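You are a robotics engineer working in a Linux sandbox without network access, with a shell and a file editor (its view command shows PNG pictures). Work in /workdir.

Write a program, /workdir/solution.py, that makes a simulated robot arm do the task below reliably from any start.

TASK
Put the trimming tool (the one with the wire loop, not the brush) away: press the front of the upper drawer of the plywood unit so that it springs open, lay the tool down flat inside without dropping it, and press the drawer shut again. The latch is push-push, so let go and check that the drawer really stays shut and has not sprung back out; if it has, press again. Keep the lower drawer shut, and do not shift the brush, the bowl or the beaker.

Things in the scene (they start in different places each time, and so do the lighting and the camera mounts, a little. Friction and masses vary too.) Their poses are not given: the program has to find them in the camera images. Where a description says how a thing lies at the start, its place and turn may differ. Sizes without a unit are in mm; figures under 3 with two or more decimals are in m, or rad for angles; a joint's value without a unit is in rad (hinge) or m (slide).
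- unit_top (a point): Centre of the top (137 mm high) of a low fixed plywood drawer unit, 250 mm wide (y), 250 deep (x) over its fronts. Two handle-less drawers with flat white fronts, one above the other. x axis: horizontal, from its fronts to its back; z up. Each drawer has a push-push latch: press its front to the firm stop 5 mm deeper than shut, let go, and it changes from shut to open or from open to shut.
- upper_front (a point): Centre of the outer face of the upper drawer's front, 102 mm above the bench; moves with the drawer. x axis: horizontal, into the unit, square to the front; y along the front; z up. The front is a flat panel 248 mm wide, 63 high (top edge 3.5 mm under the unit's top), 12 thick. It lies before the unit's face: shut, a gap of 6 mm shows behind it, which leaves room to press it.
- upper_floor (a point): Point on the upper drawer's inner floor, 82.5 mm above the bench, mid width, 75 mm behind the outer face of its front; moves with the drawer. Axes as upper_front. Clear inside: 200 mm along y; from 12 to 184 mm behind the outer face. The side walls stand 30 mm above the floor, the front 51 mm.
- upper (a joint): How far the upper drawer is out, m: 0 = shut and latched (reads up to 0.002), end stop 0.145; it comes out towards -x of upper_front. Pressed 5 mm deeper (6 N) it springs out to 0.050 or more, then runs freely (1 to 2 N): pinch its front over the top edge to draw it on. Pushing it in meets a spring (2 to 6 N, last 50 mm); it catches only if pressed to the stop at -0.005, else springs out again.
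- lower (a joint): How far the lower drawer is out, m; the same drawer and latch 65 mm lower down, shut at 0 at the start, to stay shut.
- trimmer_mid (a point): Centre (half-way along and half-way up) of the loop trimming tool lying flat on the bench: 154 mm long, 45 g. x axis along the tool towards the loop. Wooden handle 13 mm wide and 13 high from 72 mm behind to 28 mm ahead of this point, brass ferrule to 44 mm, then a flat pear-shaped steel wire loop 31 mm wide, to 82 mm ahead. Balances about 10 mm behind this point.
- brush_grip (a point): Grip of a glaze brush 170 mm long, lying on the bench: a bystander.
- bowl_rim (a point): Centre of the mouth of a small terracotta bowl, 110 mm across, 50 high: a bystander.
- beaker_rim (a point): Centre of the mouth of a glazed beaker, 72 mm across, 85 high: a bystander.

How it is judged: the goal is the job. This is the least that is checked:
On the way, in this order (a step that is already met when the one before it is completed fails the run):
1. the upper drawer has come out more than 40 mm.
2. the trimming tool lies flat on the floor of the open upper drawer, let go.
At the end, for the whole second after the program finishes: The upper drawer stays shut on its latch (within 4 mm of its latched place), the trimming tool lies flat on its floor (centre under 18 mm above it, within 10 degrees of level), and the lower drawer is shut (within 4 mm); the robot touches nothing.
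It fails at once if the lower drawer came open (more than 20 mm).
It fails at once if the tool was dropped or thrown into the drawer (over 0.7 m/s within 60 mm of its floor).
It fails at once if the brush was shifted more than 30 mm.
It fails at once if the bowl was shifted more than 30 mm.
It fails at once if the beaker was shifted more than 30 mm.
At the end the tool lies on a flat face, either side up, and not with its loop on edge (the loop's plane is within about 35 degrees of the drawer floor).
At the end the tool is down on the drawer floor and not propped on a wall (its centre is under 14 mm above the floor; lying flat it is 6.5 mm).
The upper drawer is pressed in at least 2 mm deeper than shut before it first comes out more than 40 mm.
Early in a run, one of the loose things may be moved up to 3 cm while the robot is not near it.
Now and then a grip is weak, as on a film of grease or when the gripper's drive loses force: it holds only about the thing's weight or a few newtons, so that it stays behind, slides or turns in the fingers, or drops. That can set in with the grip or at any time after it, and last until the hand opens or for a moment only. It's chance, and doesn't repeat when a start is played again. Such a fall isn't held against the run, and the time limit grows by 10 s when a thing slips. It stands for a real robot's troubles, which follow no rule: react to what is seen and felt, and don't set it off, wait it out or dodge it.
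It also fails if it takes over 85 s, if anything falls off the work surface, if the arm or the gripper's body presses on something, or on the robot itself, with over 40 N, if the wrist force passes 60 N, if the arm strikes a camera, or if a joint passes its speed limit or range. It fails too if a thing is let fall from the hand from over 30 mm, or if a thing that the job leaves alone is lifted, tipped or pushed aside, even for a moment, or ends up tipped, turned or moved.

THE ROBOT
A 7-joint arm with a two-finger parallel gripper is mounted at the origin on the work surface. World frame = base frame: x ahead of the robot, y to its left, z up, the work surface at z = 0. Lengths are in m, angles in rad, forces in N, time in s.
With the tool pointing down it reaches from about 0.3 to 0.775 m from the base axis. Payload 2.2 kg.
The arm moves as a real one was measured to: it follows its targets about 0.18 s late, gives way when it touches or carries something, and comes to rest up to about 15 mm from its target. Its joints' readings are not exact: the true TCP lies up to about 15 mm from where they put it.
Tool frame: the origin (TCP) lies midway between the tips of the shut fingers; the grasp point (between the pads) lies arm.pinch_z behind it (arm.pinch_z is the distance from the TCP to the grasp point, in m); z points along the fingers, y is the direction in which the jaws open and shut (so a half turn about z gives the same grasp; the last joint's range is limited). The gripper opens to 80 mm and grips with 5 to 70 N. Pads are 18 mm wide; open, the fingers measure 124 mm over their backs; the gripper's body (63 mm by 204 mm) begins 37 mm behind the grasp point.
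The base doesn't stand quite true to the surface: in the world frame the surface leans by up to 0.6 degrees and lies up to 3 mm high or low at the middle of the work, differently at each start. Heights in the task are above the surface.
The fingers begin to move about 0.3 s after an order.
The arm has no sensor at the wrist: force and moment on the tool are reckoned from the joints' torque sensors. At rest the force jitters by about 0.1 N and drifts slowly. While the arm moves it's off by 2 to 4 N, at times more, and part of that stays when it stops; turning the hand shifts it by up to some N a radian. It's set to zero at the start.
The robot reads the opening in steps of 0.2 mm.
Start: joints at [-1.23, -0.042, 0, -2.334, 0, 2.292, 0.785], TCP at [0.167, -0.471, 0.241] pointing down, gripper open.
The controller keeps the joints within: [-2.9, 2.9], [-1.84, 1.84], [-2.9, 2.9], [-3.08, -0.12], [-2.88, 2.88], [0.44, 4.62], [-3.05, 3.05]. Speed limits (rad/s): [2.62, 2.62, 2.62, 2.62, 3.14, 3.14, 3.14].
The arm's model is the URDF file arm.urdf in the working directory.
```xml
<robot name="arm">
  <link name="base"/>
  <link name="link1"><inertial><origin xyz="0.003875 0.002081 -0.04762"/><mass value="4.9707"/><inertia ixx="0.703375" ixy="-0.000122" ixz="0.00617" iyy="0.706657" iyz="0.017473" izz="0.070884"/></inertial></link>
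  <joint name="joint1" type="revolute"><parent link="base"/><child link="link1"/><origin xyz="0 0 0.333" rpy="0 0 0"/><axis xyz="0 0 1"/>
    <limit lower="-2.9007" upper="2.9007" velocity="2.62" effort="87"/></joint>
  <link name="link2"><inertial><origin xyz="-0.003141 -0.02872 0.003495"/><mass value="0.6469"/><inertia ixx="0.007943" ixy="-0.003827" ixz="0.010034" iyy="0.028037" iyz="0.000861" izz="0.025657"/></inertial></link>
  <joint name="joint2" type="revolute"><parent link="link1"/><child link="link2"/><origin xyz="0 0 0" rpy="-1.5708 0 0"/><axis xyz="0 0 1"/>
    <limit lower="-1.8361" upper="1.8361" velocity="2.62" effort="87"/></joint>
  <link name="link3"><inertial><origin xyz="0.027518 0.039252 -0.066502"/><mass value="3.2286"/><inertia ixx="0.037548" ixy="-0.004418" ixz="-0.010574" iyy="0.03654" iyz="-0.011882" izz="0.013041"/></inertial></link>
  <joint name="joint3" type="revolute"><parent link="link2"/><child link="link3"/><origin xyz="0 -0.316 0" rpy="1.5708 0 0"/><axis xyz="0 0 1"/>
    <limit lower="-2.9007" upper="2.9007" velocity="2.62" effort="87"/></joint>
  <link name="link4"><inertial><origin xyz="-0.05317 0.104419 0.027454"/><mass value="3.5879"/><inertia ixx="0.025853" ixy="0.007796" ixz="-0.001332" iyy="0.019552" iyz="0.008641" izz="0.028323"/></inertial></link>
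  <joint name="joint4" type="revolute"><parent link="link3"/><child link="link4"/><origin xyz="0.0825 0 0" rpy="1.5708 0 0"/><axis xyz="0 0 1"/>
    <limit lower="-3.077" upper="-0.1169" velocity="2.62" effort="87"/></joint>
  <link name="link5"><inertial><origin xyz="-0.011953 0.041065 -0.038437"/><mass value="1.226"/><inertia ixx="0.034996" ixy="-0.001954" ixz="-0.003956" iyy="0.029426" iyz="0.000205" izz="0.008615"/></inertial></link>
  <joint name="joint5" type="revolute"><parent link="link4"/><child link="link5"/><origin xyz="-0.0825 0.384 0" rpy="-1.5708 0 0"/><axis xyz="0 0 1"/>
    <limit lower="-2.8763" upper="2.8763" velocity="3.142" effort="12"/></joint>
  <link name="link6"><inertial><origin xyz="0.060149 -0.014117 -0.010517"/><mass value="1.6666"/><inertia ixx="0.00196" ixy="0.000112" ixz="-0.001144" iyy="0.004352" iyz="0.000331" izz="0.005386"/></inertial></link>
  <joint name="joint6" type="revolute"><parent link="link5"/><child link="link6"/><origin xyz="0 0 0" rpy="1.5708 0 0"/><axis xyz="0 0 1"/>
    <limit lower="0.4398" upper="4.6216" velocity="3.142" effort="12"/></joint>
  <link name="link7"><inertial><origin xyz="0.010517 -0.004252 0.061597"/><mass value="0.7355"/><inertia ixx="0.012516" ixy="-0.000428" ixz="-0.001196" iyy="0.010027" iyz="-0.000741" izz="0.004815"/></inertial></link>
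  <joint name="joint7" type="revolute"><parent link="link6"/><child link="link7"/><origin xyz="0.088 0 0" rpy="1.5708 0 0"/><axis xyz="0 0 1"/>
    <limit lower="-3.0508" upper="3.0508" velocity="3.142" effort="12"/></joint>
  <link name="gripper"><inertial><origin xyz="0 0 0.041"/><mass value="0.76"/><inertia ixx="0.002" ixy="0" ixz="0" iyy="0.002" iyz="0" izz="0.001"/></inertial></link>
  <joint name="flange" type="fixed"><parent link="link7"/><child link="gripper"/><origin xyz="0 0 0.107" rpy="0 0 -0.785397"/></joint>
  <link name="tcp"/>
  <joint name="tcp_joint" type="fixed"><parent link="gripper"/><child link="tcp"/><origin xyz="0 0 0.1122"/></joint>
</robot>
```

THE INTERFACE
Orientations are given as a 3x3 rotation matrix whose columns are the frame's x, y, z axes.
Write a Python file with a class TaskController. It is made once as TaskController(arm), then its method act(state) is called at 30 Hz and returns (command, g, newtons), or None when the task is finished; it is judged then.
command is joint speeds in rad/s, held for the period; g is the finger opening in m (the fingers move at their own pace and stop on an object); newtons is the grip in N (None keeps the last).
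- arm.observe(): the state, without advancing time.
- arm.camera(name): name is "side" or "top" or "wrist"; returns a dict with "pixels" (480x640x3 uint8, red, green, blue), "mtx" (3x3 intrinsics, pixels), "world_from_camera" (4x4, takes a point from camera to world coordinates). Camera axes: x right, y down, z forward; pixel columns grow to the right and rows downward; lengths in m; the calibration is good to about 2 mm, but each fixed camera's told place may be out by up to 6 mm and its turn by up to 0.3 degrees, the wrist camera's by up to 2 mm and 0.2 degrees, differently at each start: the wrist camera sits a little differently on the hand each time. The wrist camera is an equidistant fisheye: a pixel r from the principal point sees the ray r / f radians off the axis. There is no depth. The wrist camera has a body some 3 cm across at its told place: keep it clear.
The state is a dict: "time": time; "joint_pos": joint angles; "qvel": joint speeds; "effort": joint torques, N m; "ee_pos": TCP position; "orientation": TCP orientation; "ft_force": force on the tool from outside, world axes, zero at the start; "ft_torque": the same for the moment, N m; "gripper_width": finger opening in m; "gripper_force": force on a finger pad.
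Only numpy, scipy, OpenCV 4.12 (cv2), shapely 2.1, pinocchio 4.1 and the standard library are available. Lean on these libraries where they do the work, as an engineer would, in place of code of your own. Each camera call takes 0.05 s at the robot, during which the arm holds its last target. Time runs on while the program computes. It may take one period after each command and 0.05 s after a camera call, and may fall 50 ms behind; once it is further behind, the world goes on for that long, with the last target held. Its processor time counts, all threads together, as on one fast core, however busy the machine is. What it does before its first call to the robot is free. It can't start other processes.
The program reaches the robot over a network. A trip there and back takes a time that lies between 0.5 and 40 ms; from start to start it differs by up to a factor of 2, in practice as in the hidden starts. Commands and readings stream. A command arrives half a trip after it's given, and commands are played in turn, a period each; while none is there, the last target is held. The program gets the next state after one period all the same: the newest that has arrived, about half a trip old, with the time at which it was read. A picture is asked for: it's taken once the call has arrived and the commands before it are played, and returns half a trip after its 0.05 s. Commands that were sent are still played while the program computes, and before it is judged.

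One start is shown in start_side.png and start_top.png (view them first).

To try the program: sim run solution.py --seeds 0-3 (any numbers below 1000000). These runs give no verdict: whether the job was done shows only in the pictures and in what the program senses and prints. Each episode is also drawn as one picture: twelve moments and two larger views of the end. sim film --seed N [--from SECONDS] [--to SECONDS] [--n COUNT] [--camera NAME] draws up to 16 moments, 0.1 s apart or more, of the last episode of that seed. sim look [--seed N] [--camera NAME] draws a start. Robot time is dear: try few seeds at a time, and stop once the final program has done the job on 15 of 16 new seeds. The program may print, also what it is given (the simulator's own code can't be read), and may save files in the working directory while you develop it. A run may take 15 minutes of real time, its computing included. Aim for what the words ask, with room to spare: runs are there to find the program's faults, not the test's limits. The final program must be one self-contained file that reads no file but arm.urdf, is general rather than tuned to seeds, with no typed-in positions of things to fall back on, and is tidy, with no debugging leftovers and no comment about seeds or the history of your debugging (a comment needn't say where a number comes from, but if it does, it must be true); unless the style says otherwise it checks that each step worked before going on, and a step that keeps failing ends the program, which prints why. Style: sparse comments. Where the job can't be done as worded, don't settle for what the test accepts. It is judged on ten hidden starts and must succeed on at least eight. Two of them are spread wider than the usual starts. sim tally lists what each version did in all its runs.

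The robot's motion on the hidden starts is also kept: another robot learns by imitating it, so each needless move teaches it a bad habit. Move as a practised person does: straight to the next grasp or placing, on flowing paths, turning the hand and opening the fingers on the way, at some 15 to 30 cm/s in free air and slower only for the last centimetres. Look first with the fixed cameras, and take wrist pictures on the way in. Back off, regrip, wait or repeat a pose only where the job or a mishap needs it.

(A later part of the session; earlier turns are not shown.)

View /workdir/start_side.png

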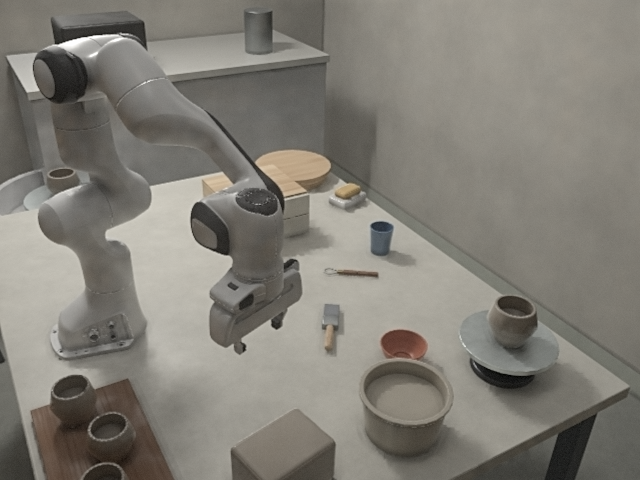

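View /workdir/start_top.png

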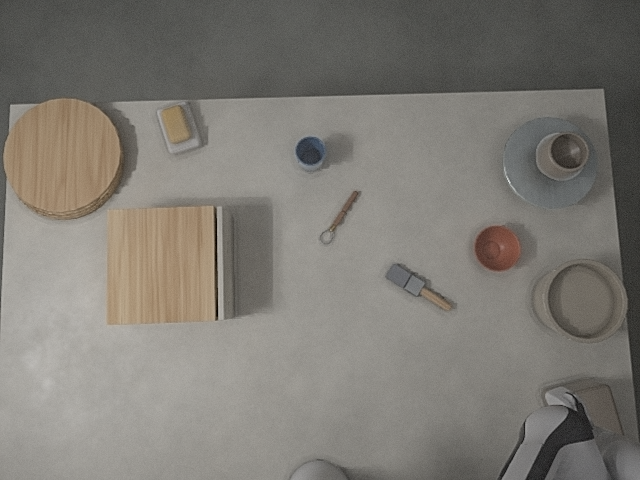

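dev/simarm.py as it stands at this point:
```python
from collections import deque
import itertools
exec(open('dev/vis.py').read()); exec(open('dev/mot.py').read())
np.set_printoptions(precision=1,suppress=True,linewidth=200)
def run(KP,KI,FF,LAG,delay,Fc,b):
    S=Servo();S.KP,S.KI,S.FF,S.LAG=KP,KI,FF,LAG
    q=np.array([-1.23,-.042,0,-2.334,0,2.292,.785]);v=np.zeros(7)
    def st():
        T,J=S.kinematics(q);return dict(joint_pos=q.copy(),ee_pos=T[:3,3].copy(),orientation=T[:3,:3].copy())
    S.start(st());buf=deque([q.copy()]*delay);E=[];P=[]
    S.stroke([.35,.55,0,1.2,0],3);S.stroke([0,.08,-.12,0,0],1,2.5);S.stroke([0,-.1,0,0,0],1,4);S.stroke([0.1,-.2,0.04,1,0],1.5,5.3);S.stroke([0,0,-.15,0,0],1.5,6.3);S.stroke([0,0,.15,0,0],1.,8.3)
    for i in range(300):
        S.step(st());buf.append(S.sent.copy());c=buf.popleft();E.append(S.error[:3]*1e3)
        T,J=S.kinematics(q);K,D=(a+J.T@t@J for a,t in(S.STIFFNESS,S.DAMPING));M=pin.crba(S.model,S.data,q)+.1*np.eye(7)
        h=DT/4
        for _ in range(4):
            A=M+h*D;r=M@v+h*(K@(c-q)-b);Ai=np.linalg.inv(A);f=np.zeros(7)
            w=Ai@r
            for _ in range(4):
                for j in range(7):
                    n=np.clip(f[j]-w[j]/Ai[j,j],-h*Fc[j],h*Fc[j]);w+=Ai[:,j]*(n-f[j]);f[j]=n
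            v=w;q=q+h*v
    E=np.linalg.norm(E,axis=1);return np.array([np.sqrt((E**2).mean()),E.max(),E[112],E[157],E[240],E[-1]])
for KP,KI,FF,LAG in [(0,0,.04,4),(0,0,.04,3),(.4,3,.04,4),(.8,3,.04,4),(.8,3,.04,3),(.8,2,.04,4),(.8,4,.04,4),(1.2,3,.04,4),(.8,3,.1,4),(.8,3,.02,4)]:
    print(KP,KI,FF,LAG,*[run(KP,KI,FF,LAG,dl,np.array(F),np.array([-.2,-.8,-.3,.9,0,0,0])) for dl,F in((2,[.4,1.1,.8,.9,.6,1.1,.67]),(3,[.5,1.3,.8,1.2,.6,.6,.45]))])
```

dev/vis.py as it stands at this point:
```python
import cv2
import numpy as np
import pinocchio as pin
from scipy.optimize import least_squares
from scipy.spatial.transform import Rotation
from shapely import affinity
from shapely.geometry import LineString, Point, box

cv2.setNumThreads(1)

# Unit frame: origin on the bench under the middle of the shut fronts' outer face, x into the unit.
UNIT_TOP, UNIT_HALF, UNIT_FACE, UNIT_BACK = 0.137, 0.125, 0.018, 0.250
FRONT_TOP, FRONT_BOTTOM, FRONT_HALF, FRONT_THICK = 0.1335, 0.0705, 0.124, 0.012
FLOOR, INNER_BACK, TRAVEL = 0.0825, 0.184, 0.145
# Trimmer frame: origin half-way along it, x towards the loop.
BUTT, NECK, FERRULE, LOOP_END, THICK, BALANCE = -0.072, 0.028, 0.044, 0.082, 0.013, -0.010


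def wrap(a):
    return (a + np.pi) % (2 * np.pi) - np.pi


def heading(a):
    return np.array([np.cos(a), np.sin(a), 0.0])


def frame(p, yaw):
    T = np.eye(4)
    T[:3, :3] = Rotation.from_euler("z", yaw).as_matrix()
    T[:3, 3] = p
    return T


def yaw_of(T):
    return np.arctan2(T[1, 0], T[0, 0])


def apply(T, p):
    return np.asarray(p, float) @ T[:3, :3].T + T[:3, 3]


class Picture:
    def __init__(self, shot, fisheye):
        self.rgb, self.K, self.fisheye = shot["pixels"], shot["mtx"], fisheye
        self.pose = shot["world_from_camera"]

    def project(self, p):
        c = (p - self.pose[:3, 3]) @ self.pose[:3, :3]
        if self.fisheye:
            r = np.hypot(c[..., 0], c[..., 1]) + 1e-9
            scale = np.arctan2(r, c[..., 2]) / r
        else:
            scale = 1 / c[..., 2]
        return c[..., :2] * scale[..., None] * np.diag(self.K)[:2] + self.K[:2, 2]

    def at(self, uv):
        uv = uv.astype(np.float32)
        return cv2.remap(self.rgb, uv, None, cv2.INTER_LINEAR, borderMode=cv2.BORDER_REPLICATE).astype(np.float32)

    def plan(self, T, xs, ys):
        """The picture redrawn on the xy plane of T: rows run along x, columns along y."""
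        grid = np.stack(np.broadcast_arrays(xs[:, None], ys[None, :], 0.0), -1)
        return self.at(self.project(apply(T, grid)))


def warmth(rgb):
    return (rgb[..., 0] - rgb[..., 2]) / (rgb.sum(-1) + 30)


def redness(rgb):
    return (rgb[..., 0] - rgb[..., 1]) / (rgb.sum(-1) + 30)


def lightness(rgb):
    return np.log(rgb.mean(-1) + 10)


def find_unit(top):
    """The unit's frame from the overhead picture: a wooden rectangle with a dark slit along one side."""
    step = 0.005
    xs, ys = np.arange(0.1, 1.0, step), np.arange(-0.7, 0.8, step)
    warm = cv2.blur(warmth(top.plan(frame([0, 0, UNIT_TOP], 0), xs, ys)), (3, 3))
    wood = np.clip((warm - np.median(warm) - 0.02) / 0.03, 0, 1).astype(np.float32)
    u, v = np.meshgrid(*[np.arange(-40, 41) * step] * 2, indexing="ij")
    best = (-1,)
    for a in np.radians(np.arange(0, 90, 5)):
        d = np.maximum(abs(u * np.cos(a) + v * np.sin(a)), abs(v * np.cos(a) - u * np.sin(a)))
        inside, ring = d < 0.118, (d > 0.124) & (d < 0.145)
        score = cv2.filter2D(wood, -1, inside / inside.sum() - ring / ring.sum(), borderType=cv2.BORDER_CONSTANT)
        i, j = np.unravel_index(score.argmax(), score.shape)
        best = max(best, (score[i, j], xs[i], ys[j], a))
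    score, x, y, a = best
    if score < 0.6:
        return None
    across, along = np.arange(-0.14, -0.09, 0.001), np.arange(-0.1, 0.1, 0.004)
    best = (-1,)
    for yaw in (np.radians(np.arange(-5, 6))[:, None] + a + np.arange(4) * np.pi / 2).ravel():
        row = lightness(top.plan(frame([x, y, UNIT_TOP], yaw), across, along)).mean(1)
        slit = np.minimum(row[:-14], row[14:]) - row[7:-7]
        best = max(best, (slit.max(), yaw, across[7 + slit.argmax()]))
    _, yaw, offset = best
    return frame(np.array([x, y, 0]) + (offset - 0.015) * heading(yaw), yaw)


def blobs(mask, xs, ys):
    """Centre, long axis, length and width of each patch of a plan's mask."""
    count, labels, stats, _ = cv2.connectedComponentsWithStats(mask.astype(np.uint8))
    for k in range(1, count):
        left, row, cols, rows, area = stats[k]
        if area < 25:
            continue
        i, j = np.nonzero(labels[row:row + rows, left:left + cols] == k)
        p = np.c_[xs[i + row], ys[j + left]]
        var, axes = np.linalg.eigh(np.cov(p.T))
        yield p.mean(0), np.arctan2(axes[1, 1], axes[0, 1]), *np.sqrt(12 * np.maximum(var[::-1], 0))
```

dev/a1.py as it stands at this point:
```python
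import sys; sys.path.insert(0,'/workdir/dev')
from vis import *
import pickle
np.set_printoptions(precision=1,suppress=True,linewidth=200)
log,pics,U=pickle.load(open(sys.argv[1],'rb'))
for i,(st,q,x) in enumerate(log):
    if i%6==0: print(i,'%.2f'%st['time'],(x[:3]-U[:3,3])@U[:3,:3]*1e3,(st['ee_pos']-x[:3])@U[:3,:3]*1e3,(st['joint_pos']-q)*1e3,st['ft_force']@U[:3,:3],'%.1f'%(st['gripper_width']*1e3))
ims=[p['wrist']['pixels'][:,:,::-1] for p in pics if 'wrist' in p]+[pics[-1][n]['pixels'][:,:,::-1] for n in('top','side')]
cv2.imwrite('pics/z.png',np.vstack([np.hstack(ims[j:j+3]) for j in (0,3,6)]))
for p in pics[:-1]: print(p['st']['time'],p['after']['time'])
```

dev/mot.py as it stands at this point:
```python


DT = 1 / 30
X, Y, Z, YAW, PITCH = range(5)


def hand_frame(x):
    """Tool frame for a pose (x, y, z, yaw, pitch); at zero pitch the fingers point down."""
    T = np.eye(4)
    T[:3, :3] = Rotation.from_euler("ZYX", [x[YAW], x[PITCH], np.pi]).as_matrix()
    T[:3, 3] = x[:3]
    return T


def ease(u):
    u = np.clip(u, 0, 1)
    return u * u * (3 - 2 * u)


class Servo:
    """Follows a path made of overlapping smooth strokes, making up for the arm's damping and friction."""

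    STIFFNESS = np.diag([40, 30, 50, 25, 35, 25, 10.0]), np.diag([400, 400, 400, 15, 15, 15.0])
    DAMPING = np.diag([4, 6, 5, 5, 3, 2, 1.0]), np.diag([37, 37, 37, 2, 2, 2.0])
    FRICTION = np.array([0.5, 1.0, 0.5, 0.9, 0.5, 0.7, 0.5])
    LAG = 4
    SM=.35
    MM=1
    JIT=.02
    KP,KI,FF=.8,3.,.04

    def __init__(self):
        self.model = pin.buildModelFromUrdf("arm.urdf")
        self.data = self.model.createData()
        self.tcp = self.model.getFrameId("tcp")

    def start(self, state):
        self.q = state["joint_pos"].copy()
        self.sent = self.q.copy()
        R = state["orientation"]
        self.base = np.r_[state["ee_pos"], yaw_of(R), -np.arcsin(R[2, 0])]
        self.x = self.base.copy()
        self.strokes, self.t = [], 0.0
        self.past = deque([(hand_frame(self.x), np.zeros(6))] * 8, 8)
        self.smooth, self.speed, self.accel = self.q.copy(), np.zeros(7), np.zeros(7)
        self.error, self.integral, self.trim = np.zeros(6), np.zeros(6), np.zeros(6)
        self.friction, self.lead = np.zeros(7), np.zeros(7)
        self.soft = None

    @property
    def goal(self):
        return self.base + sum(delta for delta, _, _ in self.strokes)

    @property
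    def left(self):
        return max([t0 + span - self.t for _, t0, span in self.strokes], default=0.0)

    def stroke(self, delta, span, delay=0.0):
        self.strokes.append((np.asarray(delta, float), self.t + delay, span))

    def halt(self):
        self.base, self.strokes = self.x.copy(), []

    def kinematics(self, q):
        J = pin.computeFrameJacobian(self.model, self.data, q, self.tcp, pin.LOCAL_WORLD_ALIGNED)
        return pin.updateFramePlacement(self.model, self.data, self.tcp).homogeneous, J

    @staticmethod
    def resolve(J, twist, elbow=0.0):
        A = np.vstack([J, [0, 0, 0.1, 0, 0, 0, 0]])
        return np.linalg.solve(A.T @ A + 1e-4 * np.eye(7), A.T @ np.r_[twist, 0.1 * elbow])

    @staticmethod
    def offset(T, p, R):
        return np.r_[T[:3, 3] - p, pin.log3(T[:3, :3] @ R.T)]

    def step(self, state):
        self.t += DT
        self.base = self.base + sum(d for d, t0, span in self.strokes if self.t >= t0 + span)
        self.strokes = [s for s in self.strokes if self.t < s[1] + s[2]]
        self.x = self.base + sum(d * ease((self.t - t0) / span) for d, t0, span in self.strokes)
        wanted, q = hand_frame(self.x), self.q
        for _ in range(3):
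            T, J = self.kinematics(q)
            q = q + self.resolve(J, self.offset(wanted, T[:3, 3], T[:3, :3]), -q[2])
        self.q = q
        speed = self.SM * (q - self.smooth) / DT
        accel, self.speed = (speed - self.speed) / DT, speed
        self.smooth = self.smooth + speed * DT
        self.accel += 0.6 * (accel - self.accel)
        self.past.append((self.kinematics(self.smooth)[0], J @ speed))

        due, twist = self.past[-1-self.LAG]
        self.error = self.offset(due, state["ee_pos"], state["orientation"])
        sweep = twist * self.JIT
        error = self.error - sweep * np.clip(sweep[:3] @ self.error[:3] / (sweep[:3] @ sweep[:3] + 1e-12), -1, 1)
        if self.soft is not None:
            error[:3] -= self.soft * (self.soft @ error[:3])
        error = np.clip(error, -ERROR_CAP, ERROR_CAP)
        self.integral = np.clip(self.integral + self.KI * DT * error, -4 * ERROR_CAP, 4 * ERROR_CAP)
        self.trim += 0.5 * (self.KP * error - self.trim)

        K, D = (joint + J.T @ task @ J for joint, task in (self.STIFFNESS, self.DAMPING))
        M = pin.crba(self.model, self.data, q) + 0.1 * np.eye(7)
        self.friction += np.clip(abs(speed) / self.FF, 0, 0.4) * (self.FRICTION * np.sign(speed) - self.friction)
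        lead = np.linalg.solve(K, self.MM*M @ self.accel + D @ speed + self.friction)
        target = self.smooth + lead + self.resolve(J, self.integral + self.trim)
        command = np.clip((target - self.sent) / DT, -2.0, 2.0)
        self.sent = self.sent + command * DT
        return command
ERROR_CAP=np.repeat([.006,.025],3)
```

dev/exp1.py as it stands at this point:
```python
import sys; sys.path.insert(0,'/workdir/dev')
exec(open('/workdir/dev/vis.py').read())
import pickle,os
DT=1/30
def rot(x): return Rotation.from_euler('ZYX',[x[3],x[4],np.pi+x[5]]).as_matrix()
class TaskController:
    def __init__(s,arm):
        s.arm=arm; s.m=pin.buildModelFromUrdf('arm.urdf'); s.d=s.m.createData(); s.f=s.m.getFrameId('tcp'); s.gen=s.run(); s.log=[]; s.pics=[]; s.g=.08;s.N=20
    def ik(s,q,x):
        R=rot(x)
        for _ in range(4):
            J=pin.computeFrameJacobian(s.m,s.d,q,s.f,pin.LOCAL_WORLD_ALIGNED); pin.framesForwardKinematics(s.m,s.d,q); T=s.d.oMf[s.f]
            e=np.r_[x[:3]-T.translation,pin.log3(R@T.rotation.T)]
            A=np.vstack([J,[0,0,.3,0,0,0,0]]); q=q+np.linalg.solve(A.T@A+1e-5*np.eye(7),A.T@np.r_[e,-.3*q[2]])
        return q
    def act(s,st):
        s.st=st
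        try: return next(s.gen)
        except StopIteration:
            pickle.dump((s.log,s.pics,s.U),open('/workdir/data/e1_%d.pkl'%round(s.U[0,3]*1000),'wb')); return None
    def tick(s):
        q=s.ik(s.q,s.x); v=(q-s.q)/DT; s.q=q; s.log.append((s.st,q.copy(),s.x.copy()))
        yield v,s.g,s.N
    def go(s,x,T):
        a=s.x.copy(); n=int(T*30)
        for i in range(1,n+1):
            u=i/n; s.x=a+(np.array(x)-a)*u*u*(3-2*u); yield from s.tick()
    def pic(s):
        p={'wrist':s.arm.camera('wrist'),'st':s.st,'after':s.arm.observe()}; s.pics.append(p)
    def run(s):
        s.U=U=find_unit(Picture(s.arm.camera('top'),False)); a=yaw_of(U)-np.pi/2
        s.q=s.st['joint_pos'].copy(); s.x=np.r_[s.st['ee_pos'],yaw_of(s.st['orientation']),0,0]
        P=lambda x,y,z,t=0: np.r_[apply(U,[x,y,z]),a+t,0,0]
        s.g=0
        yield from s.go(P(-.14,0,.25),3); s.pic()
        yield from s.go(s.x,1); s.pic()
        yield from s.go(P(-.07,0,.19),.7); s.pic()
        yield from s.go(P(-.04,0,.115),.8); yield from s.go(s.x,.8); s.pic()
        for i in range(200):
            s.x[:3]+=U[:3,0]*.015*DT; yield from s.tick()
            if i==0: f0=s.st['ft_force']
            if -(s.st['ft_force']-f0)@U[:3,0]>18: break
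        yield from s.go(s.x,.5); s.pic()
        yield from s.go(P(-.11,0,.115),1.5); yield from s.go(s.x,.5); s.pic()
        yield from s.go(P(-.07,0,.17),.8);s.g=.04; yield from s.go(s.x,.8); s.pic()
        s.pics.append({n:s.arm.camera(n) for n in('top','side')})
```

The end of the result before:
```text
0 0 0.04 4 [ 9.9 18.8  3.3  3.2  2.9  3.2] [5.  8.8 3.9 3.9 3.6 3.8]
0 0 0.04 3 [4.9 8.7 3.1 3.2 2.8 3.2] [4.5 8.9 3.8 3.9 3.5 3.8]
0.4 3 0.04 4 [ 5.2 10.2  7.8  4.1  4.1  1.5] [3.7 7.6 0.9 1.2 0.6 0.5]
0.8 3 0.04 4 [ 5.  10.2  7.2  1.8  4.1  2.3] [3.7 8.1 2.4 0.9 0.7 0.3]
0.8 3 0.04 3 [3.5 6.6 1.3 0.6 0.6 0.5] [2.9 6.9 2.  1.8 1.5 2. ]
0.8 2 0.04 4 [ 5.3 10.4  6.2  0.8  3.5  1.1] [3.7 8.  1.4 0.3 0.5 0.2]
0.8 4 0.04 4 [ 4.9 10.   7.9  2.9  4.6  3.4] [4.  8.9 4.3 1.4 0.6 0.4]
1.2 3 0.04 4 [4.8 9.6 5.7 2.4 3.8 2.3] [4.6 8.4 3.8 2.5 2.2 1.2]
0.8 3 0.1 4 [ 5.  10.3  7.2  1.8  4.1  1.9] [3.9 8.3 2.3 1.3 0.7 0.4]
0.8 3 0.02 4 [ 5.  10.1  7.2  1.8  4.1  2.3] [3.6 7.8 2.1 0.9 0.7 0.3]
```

```bash
cd /workdir; sed -i 's/KP,KI,FF=.8,3.,.04/KP,KI,FF=.8,2.,.04/' dev/mot.py
python3 - <<'E'
s=open('dev/vis.py').read()
s=s.replace("import cv2\n","from collections import deque, namedtuple\n\nimport cv2\n",1)
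s=s.replace('''    def __init__(self, shot, fisheye):
        self.rgb, self.K, self.fisheye = shot["pixels"], shot["mtx"], fisheye
''','''    def __init__(self, shot, fisheye, opening=0.0):
        self.rgb, self.K, self.fisheye, self.opening = shot["pixels"], shot["mtx"], fisheye, opening
''')
s=s.replace('''    def at(self, uv):''','''    def sees(self, uv):
        u, v = uv[..., 0], uv[..., 1]
        seen = (u > 3) & (u < 636) & (v > 3) & (v < 476)
        if self.fisheye:
            side = abs(u - self.K[0, 2])
            fingers = (v > 318) & (side > 1500 * self.opening - 14) & (side < 1950 * self.opening + 130)
            seen &= ~fingers & (v < 425 - 4.5e-4 * side ** 2)
        return seen

    def at(self, uv):''')
s+='''

# A straight edge from a to b across which `feature` falls (kind 1), rises (-1) or dips (0) towards `out`.
Edge = namedtuple("Edge", "a b out feature kind least count moves", defaults=(False,))
Marks = namedtuple("Marks", "picture points moves uv normal")


def trace(picture, T, edges, reach, out=0.0):
    """Looks for each model edge within `reach` pixels of where T puts it."""
    found = []
    steps = np.arange(-reach - 3, reach + 4.0)
    for edge in edges:
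        points = np.linspace(edge.a, edge.b, edge.count)
        placed = points - [out * edge.moves, 0, 0]
        uv = picture.project(apply(T, placed))
        along = picture.project(apply(T, placed + 0.01 * np.subtract(edge.b, edge.a))) - uv
        along /= np.linalg.norm(along, axis=1, keepdims=True)
        normal = along[:, ::-1] * [1, -1]
        normal *= np.sign(((picture.project(apply(T, placed + 1e-3 * np.array(edge.out))) - uv) * normal).sum(1))[:, None]
        line = uv[:, None] + steps[:, None] * normal[:, None]
        value = edge.feature(sum(picture.at(line + k * along[:, None]) for k in (-2, -1, 0, 1, 2)) / 5)
        if edge.kind:
            near = value[:, 1:-3] - value[:, 3:-1]
            response = edge.kind * (2 * near + value[:, :-4] - value[:, 4:]) / 3
        else:
            response = np.minimum(value[:, :-4], value[:, 4:]) - value[:, 2:-2]
        k = response[:, 1:-1].argmax(1) + 1
        before, peak, after = (response[np.arange(edge.count), k + d] for d in (-1, 0, 1))
        shift = steps[2:-2][k] + np.clip(0.5 * (after - before) / (2 * peak - before - after + 1e-9), -1, 1)
        hit = uv + shift[:, None] * normal
        good = (peak > edge.least) & (peak >= np.maximum(before, after)) & picture.sees(hit) & picture.sees(uv)
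        found.append((points[good], np.full(good.sum(), edge.moves), hit[good], normal[good]))
    return Marks(picture, *map(np.concatenate, zip(*found)))


def nudged(T, p):
    step = np.eye(4)
    step[:3, :3], step[:3, 3] = pin.exp3(p[3:6]), p[:3]
    return T @ step


def align(prior, spread, views, out=0.0, start=None):
    """Fits a frame, and how far its moving edges are out, to traced marks. Also counts the marks that agree."""
    def misses(p):
        T = nudged(prior, p)
        return np.concatenate([
            ((m.picture.project(apply(T, m.points - np.outer(m.moves, [p[6], 0, 0]))) - m.uv) * m.normal).sum(1)
            for m in views])

    def residual(p):
        r = misses(p)
        return np.r_[0.5 * np.sign(r) * np.sqrt(np.log1p(r * r)) if start is not None
                     else 0.5 * r / (1 + r * r / 4) ** 0.25, p[:6] / spread, (p[6] - out) / 0.05]

    p = np.r_[np.zeros(6), out] if start is None else start
    p = least_squares(residual, p, method="lm", x_scale=0.01, max_nfev=100, ftol=1e-3).x
    return p, int((abs(misses(p)) < 1.5).sum())


def side_edges(reach):
    return [Edge((0.026, y, UNIT_TOP), (0.12, y, UNIT_TOP), (0, y, 0), warmth, 1, 0.02, 12)
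            for y in (-UNIT_HALF, UNIT_HALF)]


def across(x, z, *rest):
    return Edge((x, -0.095, z), (x, 0.095, z), (-1, 0, 0), *rest)


UNIT_SIDES = side_edges(0)
UNIT_LIP = across(UNIT_FACE, UNIT_TOP, lightness, 1, 0.12, 20)
FRONT_ROUGH = across(FRONT_THICK, FRONT_TOP, warmth, 1, 0.03, 20)
FRONT_INNER = across(FRONT_THICK, FRONT_TOP, lightness, -1, 0.15, 20, True)
FRONT_OUTER = across(0, FRONT_TOP, lightness, 1, 0.06, 20, True)
SEAM = across(0, 0.0695, lightness, 0, 0.05, 20)
'''
open('dev/vis.py','w').write(s)
E
cat > dev/t2.py <<'E'
import sys; sys.path.insert(0,'/workdir/dev')
from vis import *
import pickle,glob,time
np.set_printoptions(precision=1,suppress=True,linewidth=200)
ims=[]
for fn in glob.glob('data/e1_*'):
  log,pics,U=pickle.load(open(fn,'rb'))
  sp=np.array([.02,.02,.015,.012,.012,.03]);V=[]
  for k in range(4):
    P=Picture(pics[k]['wrist'],True);t=time.time()
    if k<2:
        p,n=align(U,sp,[trace(P,U,UNIT_SIDES+[FRONT_ROUGH],40)])
    else: p=p0
    for r in (7,4):
        m=trace(P,nudged(U,p),UNIT_SIDES+[UNIT_LIP,FRONT_INNER,FRONT_OUTER,SEAM],r,p[6]);p,n=align(U,sp,[m],0,p)
    if k==1:p0=p
    print(k,p*1e3,n,len(m.uv),round(time.time()-t,3),pics[k]['after']['ee_pos']*1e3)
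    if k!=1:
        V.append(m);pp,n=align(U,sp,V,0,p);print('   joint',pp*1e3,n)
    im=P.rgb[:,:,::-1].copy()
    for u in m.uv: cv2.circle(im,tuple(np.round(u).astype(int)),1,(0,0,255),-1)
    ims.append(cv2.resize(im[:400,:240],None,fx=2,fy=2))
cv2.imwrite('pics/z.png',np.vstack([np.hstack(ims[:4]),np.hstack(ims[4:])]))
E
python3 dev/t2.py
```

View /workdir/pics/z.png

```text
0 [-4.5 -8.   3.7 -8.2 11.1 28.6  0.5] 97 97 0.015 [438.9  45.3 248.3]
   joint [-4.5 -8.   3.7 -8.2 11.1 28.6  0.5] 97
1 [-4.7 -7.9  3.6 -8.3 10.6 27.3  0.5] 98 98 0.013 [442.2  47.9 247.8]
2 [-1.8 -8.3  4.  -6.9 11.8 28.1  0.7] 81 81 0.009 [453.  109.8 195.4]
   joint [-0.1 -7.2  1.2  3.1 -0.8 30.6 -0.4] 92
3 [-3.7 -1.   1.9 -5.2 -0.3 36.3  0. ] 11 11 0.011 [466.  144.6 113.3]
   joint [ 1.2  1.5 -6.4 -5.3 23.1 30.2 -0.5] 149
0 [ -4.3 -12.8   1.5  -9.2  16.8  15.7   0.1] 98 98 0.016 [560.4  -0.2 247. ]
   joint [ -4.3 -12.9   1.5  -9.2  16.8  15.7   0.1] 98
1 [ -4.3 -12.9   1.4  -9.5  17.1  14.9   0.1] 99 99 0.014 [564.9   2.2 246.7]
2 [ -2.7 -13.9   3.   -7.3  18.4  15.4   0.4] 85 91 0.01 [564.3  63.8 196.7]
   joint [ -1.5 -12.1   0.2  -0.8  10.2  16.5  -0.4] 106
3 [-0.4 -4.1 -1.5 -4.  -0.1 30.   0. ] 10 10 0.014 [560.7  99.6 111.1]
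   joint [ -1.  -10.1  -1.8  -4.4  13.9  19.   -0.6] 126
```

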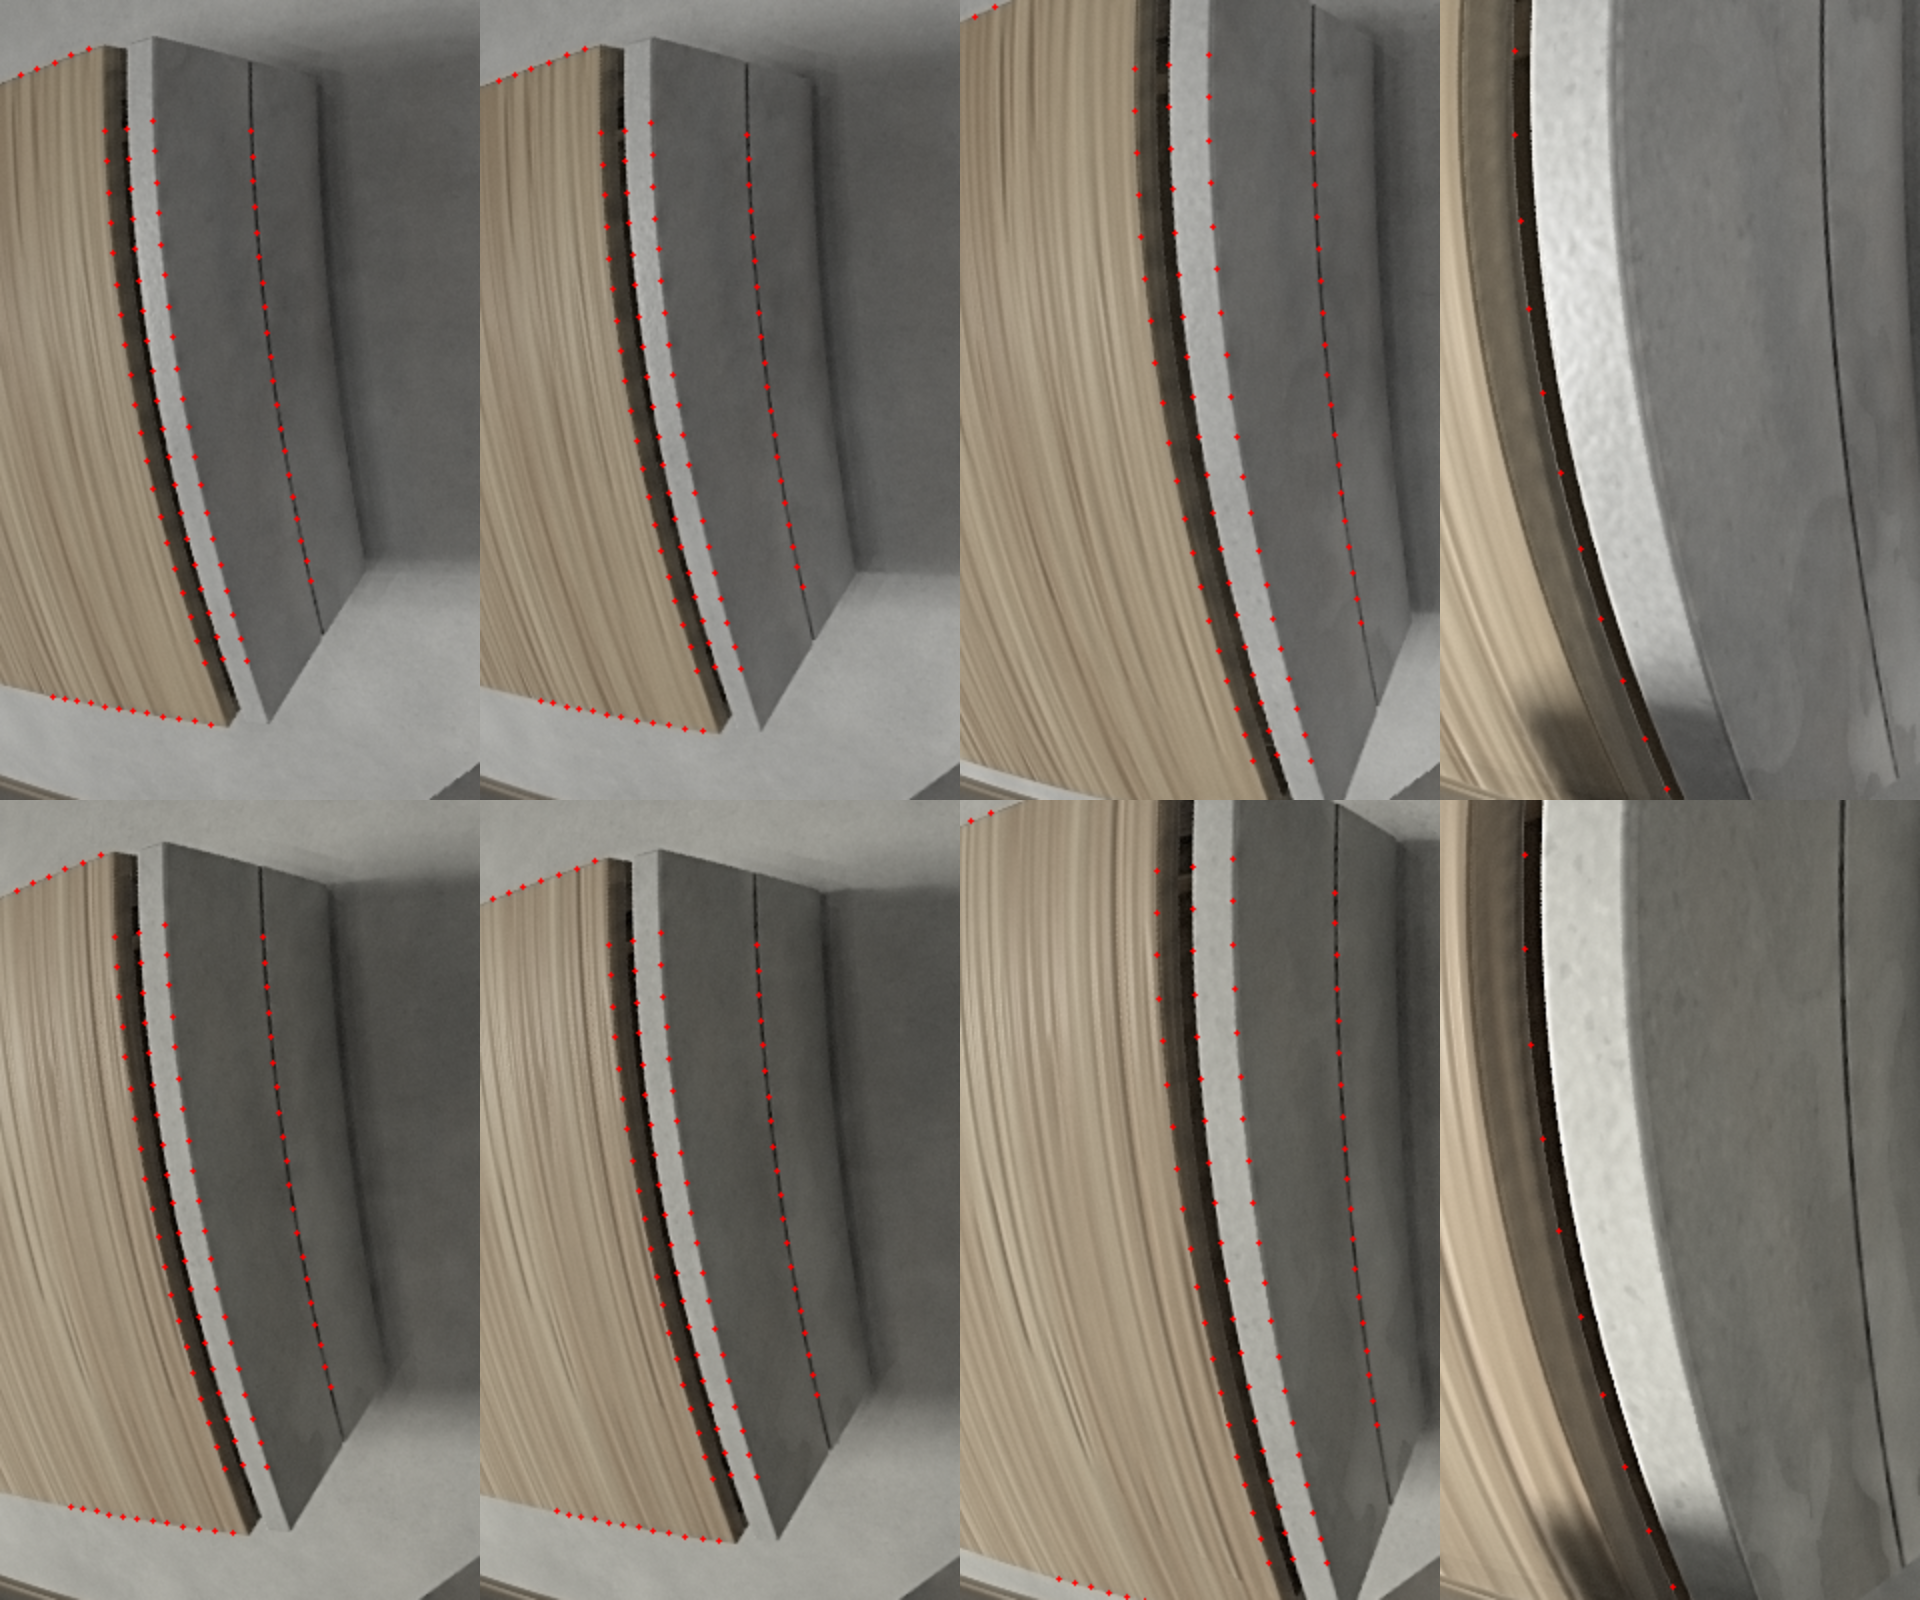

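```bash
cd /workdir; sed -i 's/for r in (7,4):/for r in ((7,4) if k<3 else (22,6,4)):/; s/\[UNIT_LIP,FRONT_INNER,FRONT_OUTER,SEAM\],r/([UNIT_LIP,FRONT_INNER,FRONT_OUTER,SEAM] if r<10 else [FRONT_INNER._replace(moves=False),SEAM]),r/' dev/t2.py; python3 dev/t2.py | grep -v joint
cat > dev/exp2.py <<'E'
exec(open('/workdir/dev/vis.py').read());exec(open('/workdir/dev/mot.py').read())
import pickle,os
class TaskController:
    def __init__(s,arm):
        s.arm=arm; s.S=Servo(); s.gen=s.run(); s.log=[]; s.pics=[]; s.g=.08;s.N=20
    def act(s,st):
        s.st=st
        try:
            next(s.gen); v=s.S.step(st); s.log.append((st,s.S.x.copy(),s.S.error.copy(),v)); return v,s.g,s.N
        except StopIteration:
            pickle.dump((s.log,s.pics,s.U,s.T),open('/workdir/data/e2_%d.pkl'%round(s.U[0,3]*100),'wb')); return None
    def wait(s,T):
        for i in range(int(T*30)): yield
    def go(s,x,T,extra=0):
        s.S.stroke(x-s.S.goal,T); yield from s.wait(T+extra)
    def pic(s,name):
        p={'wrist':s.arm.camera('wrist'),'st':s.st,'name':name,'i':len(s.log)}; s.pics.append(p); return Picture(p['wrist'],True,s.st['gripper_width'])
    def run(s):
        top=Picture(s.arm.camera('top'),False)
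        s.U=U=find_unit(top); a=yaw_of(U)-np.pi/2
        xs,ys=np.arange(.25,.95,.002),np.arange(-.55,.1,.002)
        w=warmth(cv2.blur(top.plan(frame([0,0,.01],0),xs,ys),(2,2)));w-=np.median(w)
        c,b=[(c,b) for c,b,L,W in blobs(w>.045,xs,ys) if .1<L<.13 and W<.02][0]
        b=wrap(2*(b-.7))/2+.7
        s.T=frame([*c,0],b)
        S=s.S;S.start(s.st)
        P=lambda x,y,z,t=0: np.r_[apply(s.U,[x,y,z]),a+t,0]
        s.g=0
        yield from s.go(P(-.13,0,.24),3,-.2); Q=s.pic('u0')
        sp=np.array([.02,.02,.015,.012,.012,.03])
        p,n=align(U,sp,[trace(Q,U,UNIT_SIDES+[FRONT_ROUGH],40)])
        for r in (7,4): p,n=align(U,sp,[trace(Q,nudged(U,p),UNIT_SIDES+[UNIT_LIP,FRONT_INNER,FRONT_OUTER,SEAM],r,p[6])],0,p)
        s.U=U=nudged(U,p);print(p,n)
        yield from s.go(P(-.04,0,.118),1.1,.2); s.pic('u1')
        S.soft=U[:3,0];f0=s.st['ft_force'];S.stroke(np.r_[U[:3,0]*.1,0,0],2.5)
        while -(s.st['ft_force']-f0)@U[:3,0]<13: yield
        S.halt(); yield from s.wait(.1)
        S.stroke(P(-.085,0,.118)-S.goal,1.);yield from s.wait(.6);s.g=.045
        S.soft=None
        yield from s.go(P(-.075,0,.155),.6,.3); Q=s.pic('open')
        es=np.arange(.03,.15,.001);r=warmth(Q.plan(U@frame([0,0,FRONT_TOP],0),FRONT_THICK-es,np.arange(-.05,.05,.005))).mean(1)
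        e=es[1+np.argmax(r[:-2]-r[2:])];print('e',e)
        yield from s.go(P(.006-e,0,.118),.7,.1);s.g=0;yield from s.wait(.8)
        yield from s.go(P(.006-.147,0,.118),1.,.3);s.g=.045;yield from s.wait(.55)
        yield from s.go(P(.006-.147,0,.165),.5);s.pic('pulled')
        G=lambda z,t=0:np.r_[c,z,b+t,0]
        yield from s.go(G(.14),1.5);s.pic('t0')
        yield from s.go(G(.07),.7,.3);s.pic('t1')
        yield from s.go(G(.03),.5,.3);s.pic('t2')
        S.soft=np.array([0,0,1.]);f0=s.st['ft_force'];S.stroke([0,0,-.07,0,0],3)
        while (s.st['ft_force']-f0)[2]<4 and S.left>0: yield
        S.halt();yield from s.wait(.2);s.pic('touch');z=s.st['ee_pos'][2];S.soft=None
        yield from s.go(G(z+.003),.3,.2);s.g=0;yield from s.wait(.9);s.pic('grip')
        yield from s.go(G(.17),1.);s.pic('lift')
        t=wrap(a+np.pi/2-.7-b)
        yield from s.go(P(-.06,0,.18,b+t-a),1.5);s.pic('over');s.pics[-1]['top']=s.arm.camera('top')
E
sim run dev/exp2.py --seeds 2-3
cat > dev/a2.py <<'E'
import sys; sys.path.insert(0,'/workdir/dev')
from vis import *
import pickle
np.set_printoptions(precision=1,suppress=True,linewidth=200)
log,pics,U,T=pickle.load(open(sys.argv[1],'rb'))
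for i,(st,x,e,v) in enumerate(log):
    if i%int(sys.argv[2])==0: print(i,'%.2f'%st['time'],(x[:3]-U[:3,3])@U[:3,:3]*1e3,(st['ee_pos']-U[:3,3])@U[:3,:3]*1e3,e[:3]@U[:3,:3]*1e3,e[3:]*1e3,st['ft_force']@U[:3,:3],'%.1f %.1f'%(st['gripper_width']*1e3,st['gripper_force']))
ims=[p['wrist']['pixels'][:,:,::-1] for p in pics[2:]]
print([(p['name'],p['i'],p['st']['ee_pos'][2].round(4)) for p in pics])
cv2.imwrite('pics/z.png',np.vstack([np.hstack(ims[j:j+3]) for j in (0,3,6)]))
E
python3 dev/a2.py data/e2_48.pkl 5
```

View /workdir/pics/z.png

```text
0 [-4.5 -8.   3.7 -8.2 11.1 28.6  0.5] 97 97 0.018 [438.9  45.3 248.3]
1 [-4.7 -7.9  3.6 -8.3 10.6 27.3  0.5] 98 98 0.013 [442.2  47.9 247.8]
2 [-1.8 -8.3  4.  -6.9 11.8 28.1  0.7] 81 81 0.009 [453.  109.8 195.4]
3 [ -0.8   2.    7.5 -11.8   2.9  28.1   1.6] 32 37 0.016 [466.  144.6 113.3]
0 [ -4.3 -12.8   1.5  -9.2  16.8  15.7   0.1] 98 98 0.014 [560.4  -0.2 247. ]
1 [ -4.3 -12.9   1.4  -9.5  17.1  14.9   0.1] 99 99 0.013 [564.9   2.2 246.7]
2 [ -2.7 -13.9   3.   -7.3  18.4  15.4   0.4] 85 91 0.009 [564.3  63.8 196.7]
3 [ -0.5  -0.9   7.3 -11.3   4.7  21.6   1.2] 31 32 0.016 [560.7  99.6 111.1]
seed 2: ran (21.66 s)
  peaks (forces smoothed over 0.04 s; joint_speed as a share of its limit): {'wrist_N': 25.86, 'joint_speed': 0.64}
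  printed:
    [-0.00403473 -0.0077309   0.00359788 -0.00919561  0.01070416  0.02946951
      0.00045561] 96
    e 0.05300000000000002
seed 3: ran (21.65 s)
  peaks (forces smoothed over 0.04 s; joint_speed as a share of its limit): {'wrist_N': 24.43, 'joint_speed': 0.56}
  printed:
    [-0.00414696 -0.01271085  0.0013384  -0.00994016  0.01757655  0.01646661
      0.0001473 ] 96
    e 0.05100000000000002
seed 2 drawn, picture: /workdir/pics/film_28_2.png
seed 3 drawn, picture: /workdir/pics/film_28_3.png
2 run
Traceback (most recent call last):
  File "/workdir/dev/a2.py", line 5, in <module>
    log,pics,U,T=pickle.load(open(sys.argv[1],'rb'))
                             ~~~~^^^^^^^^^^^^^^^^^^
FileNotFoundError: [Errno 2] No such file or directory: 'data/e2_48.pkl'
```

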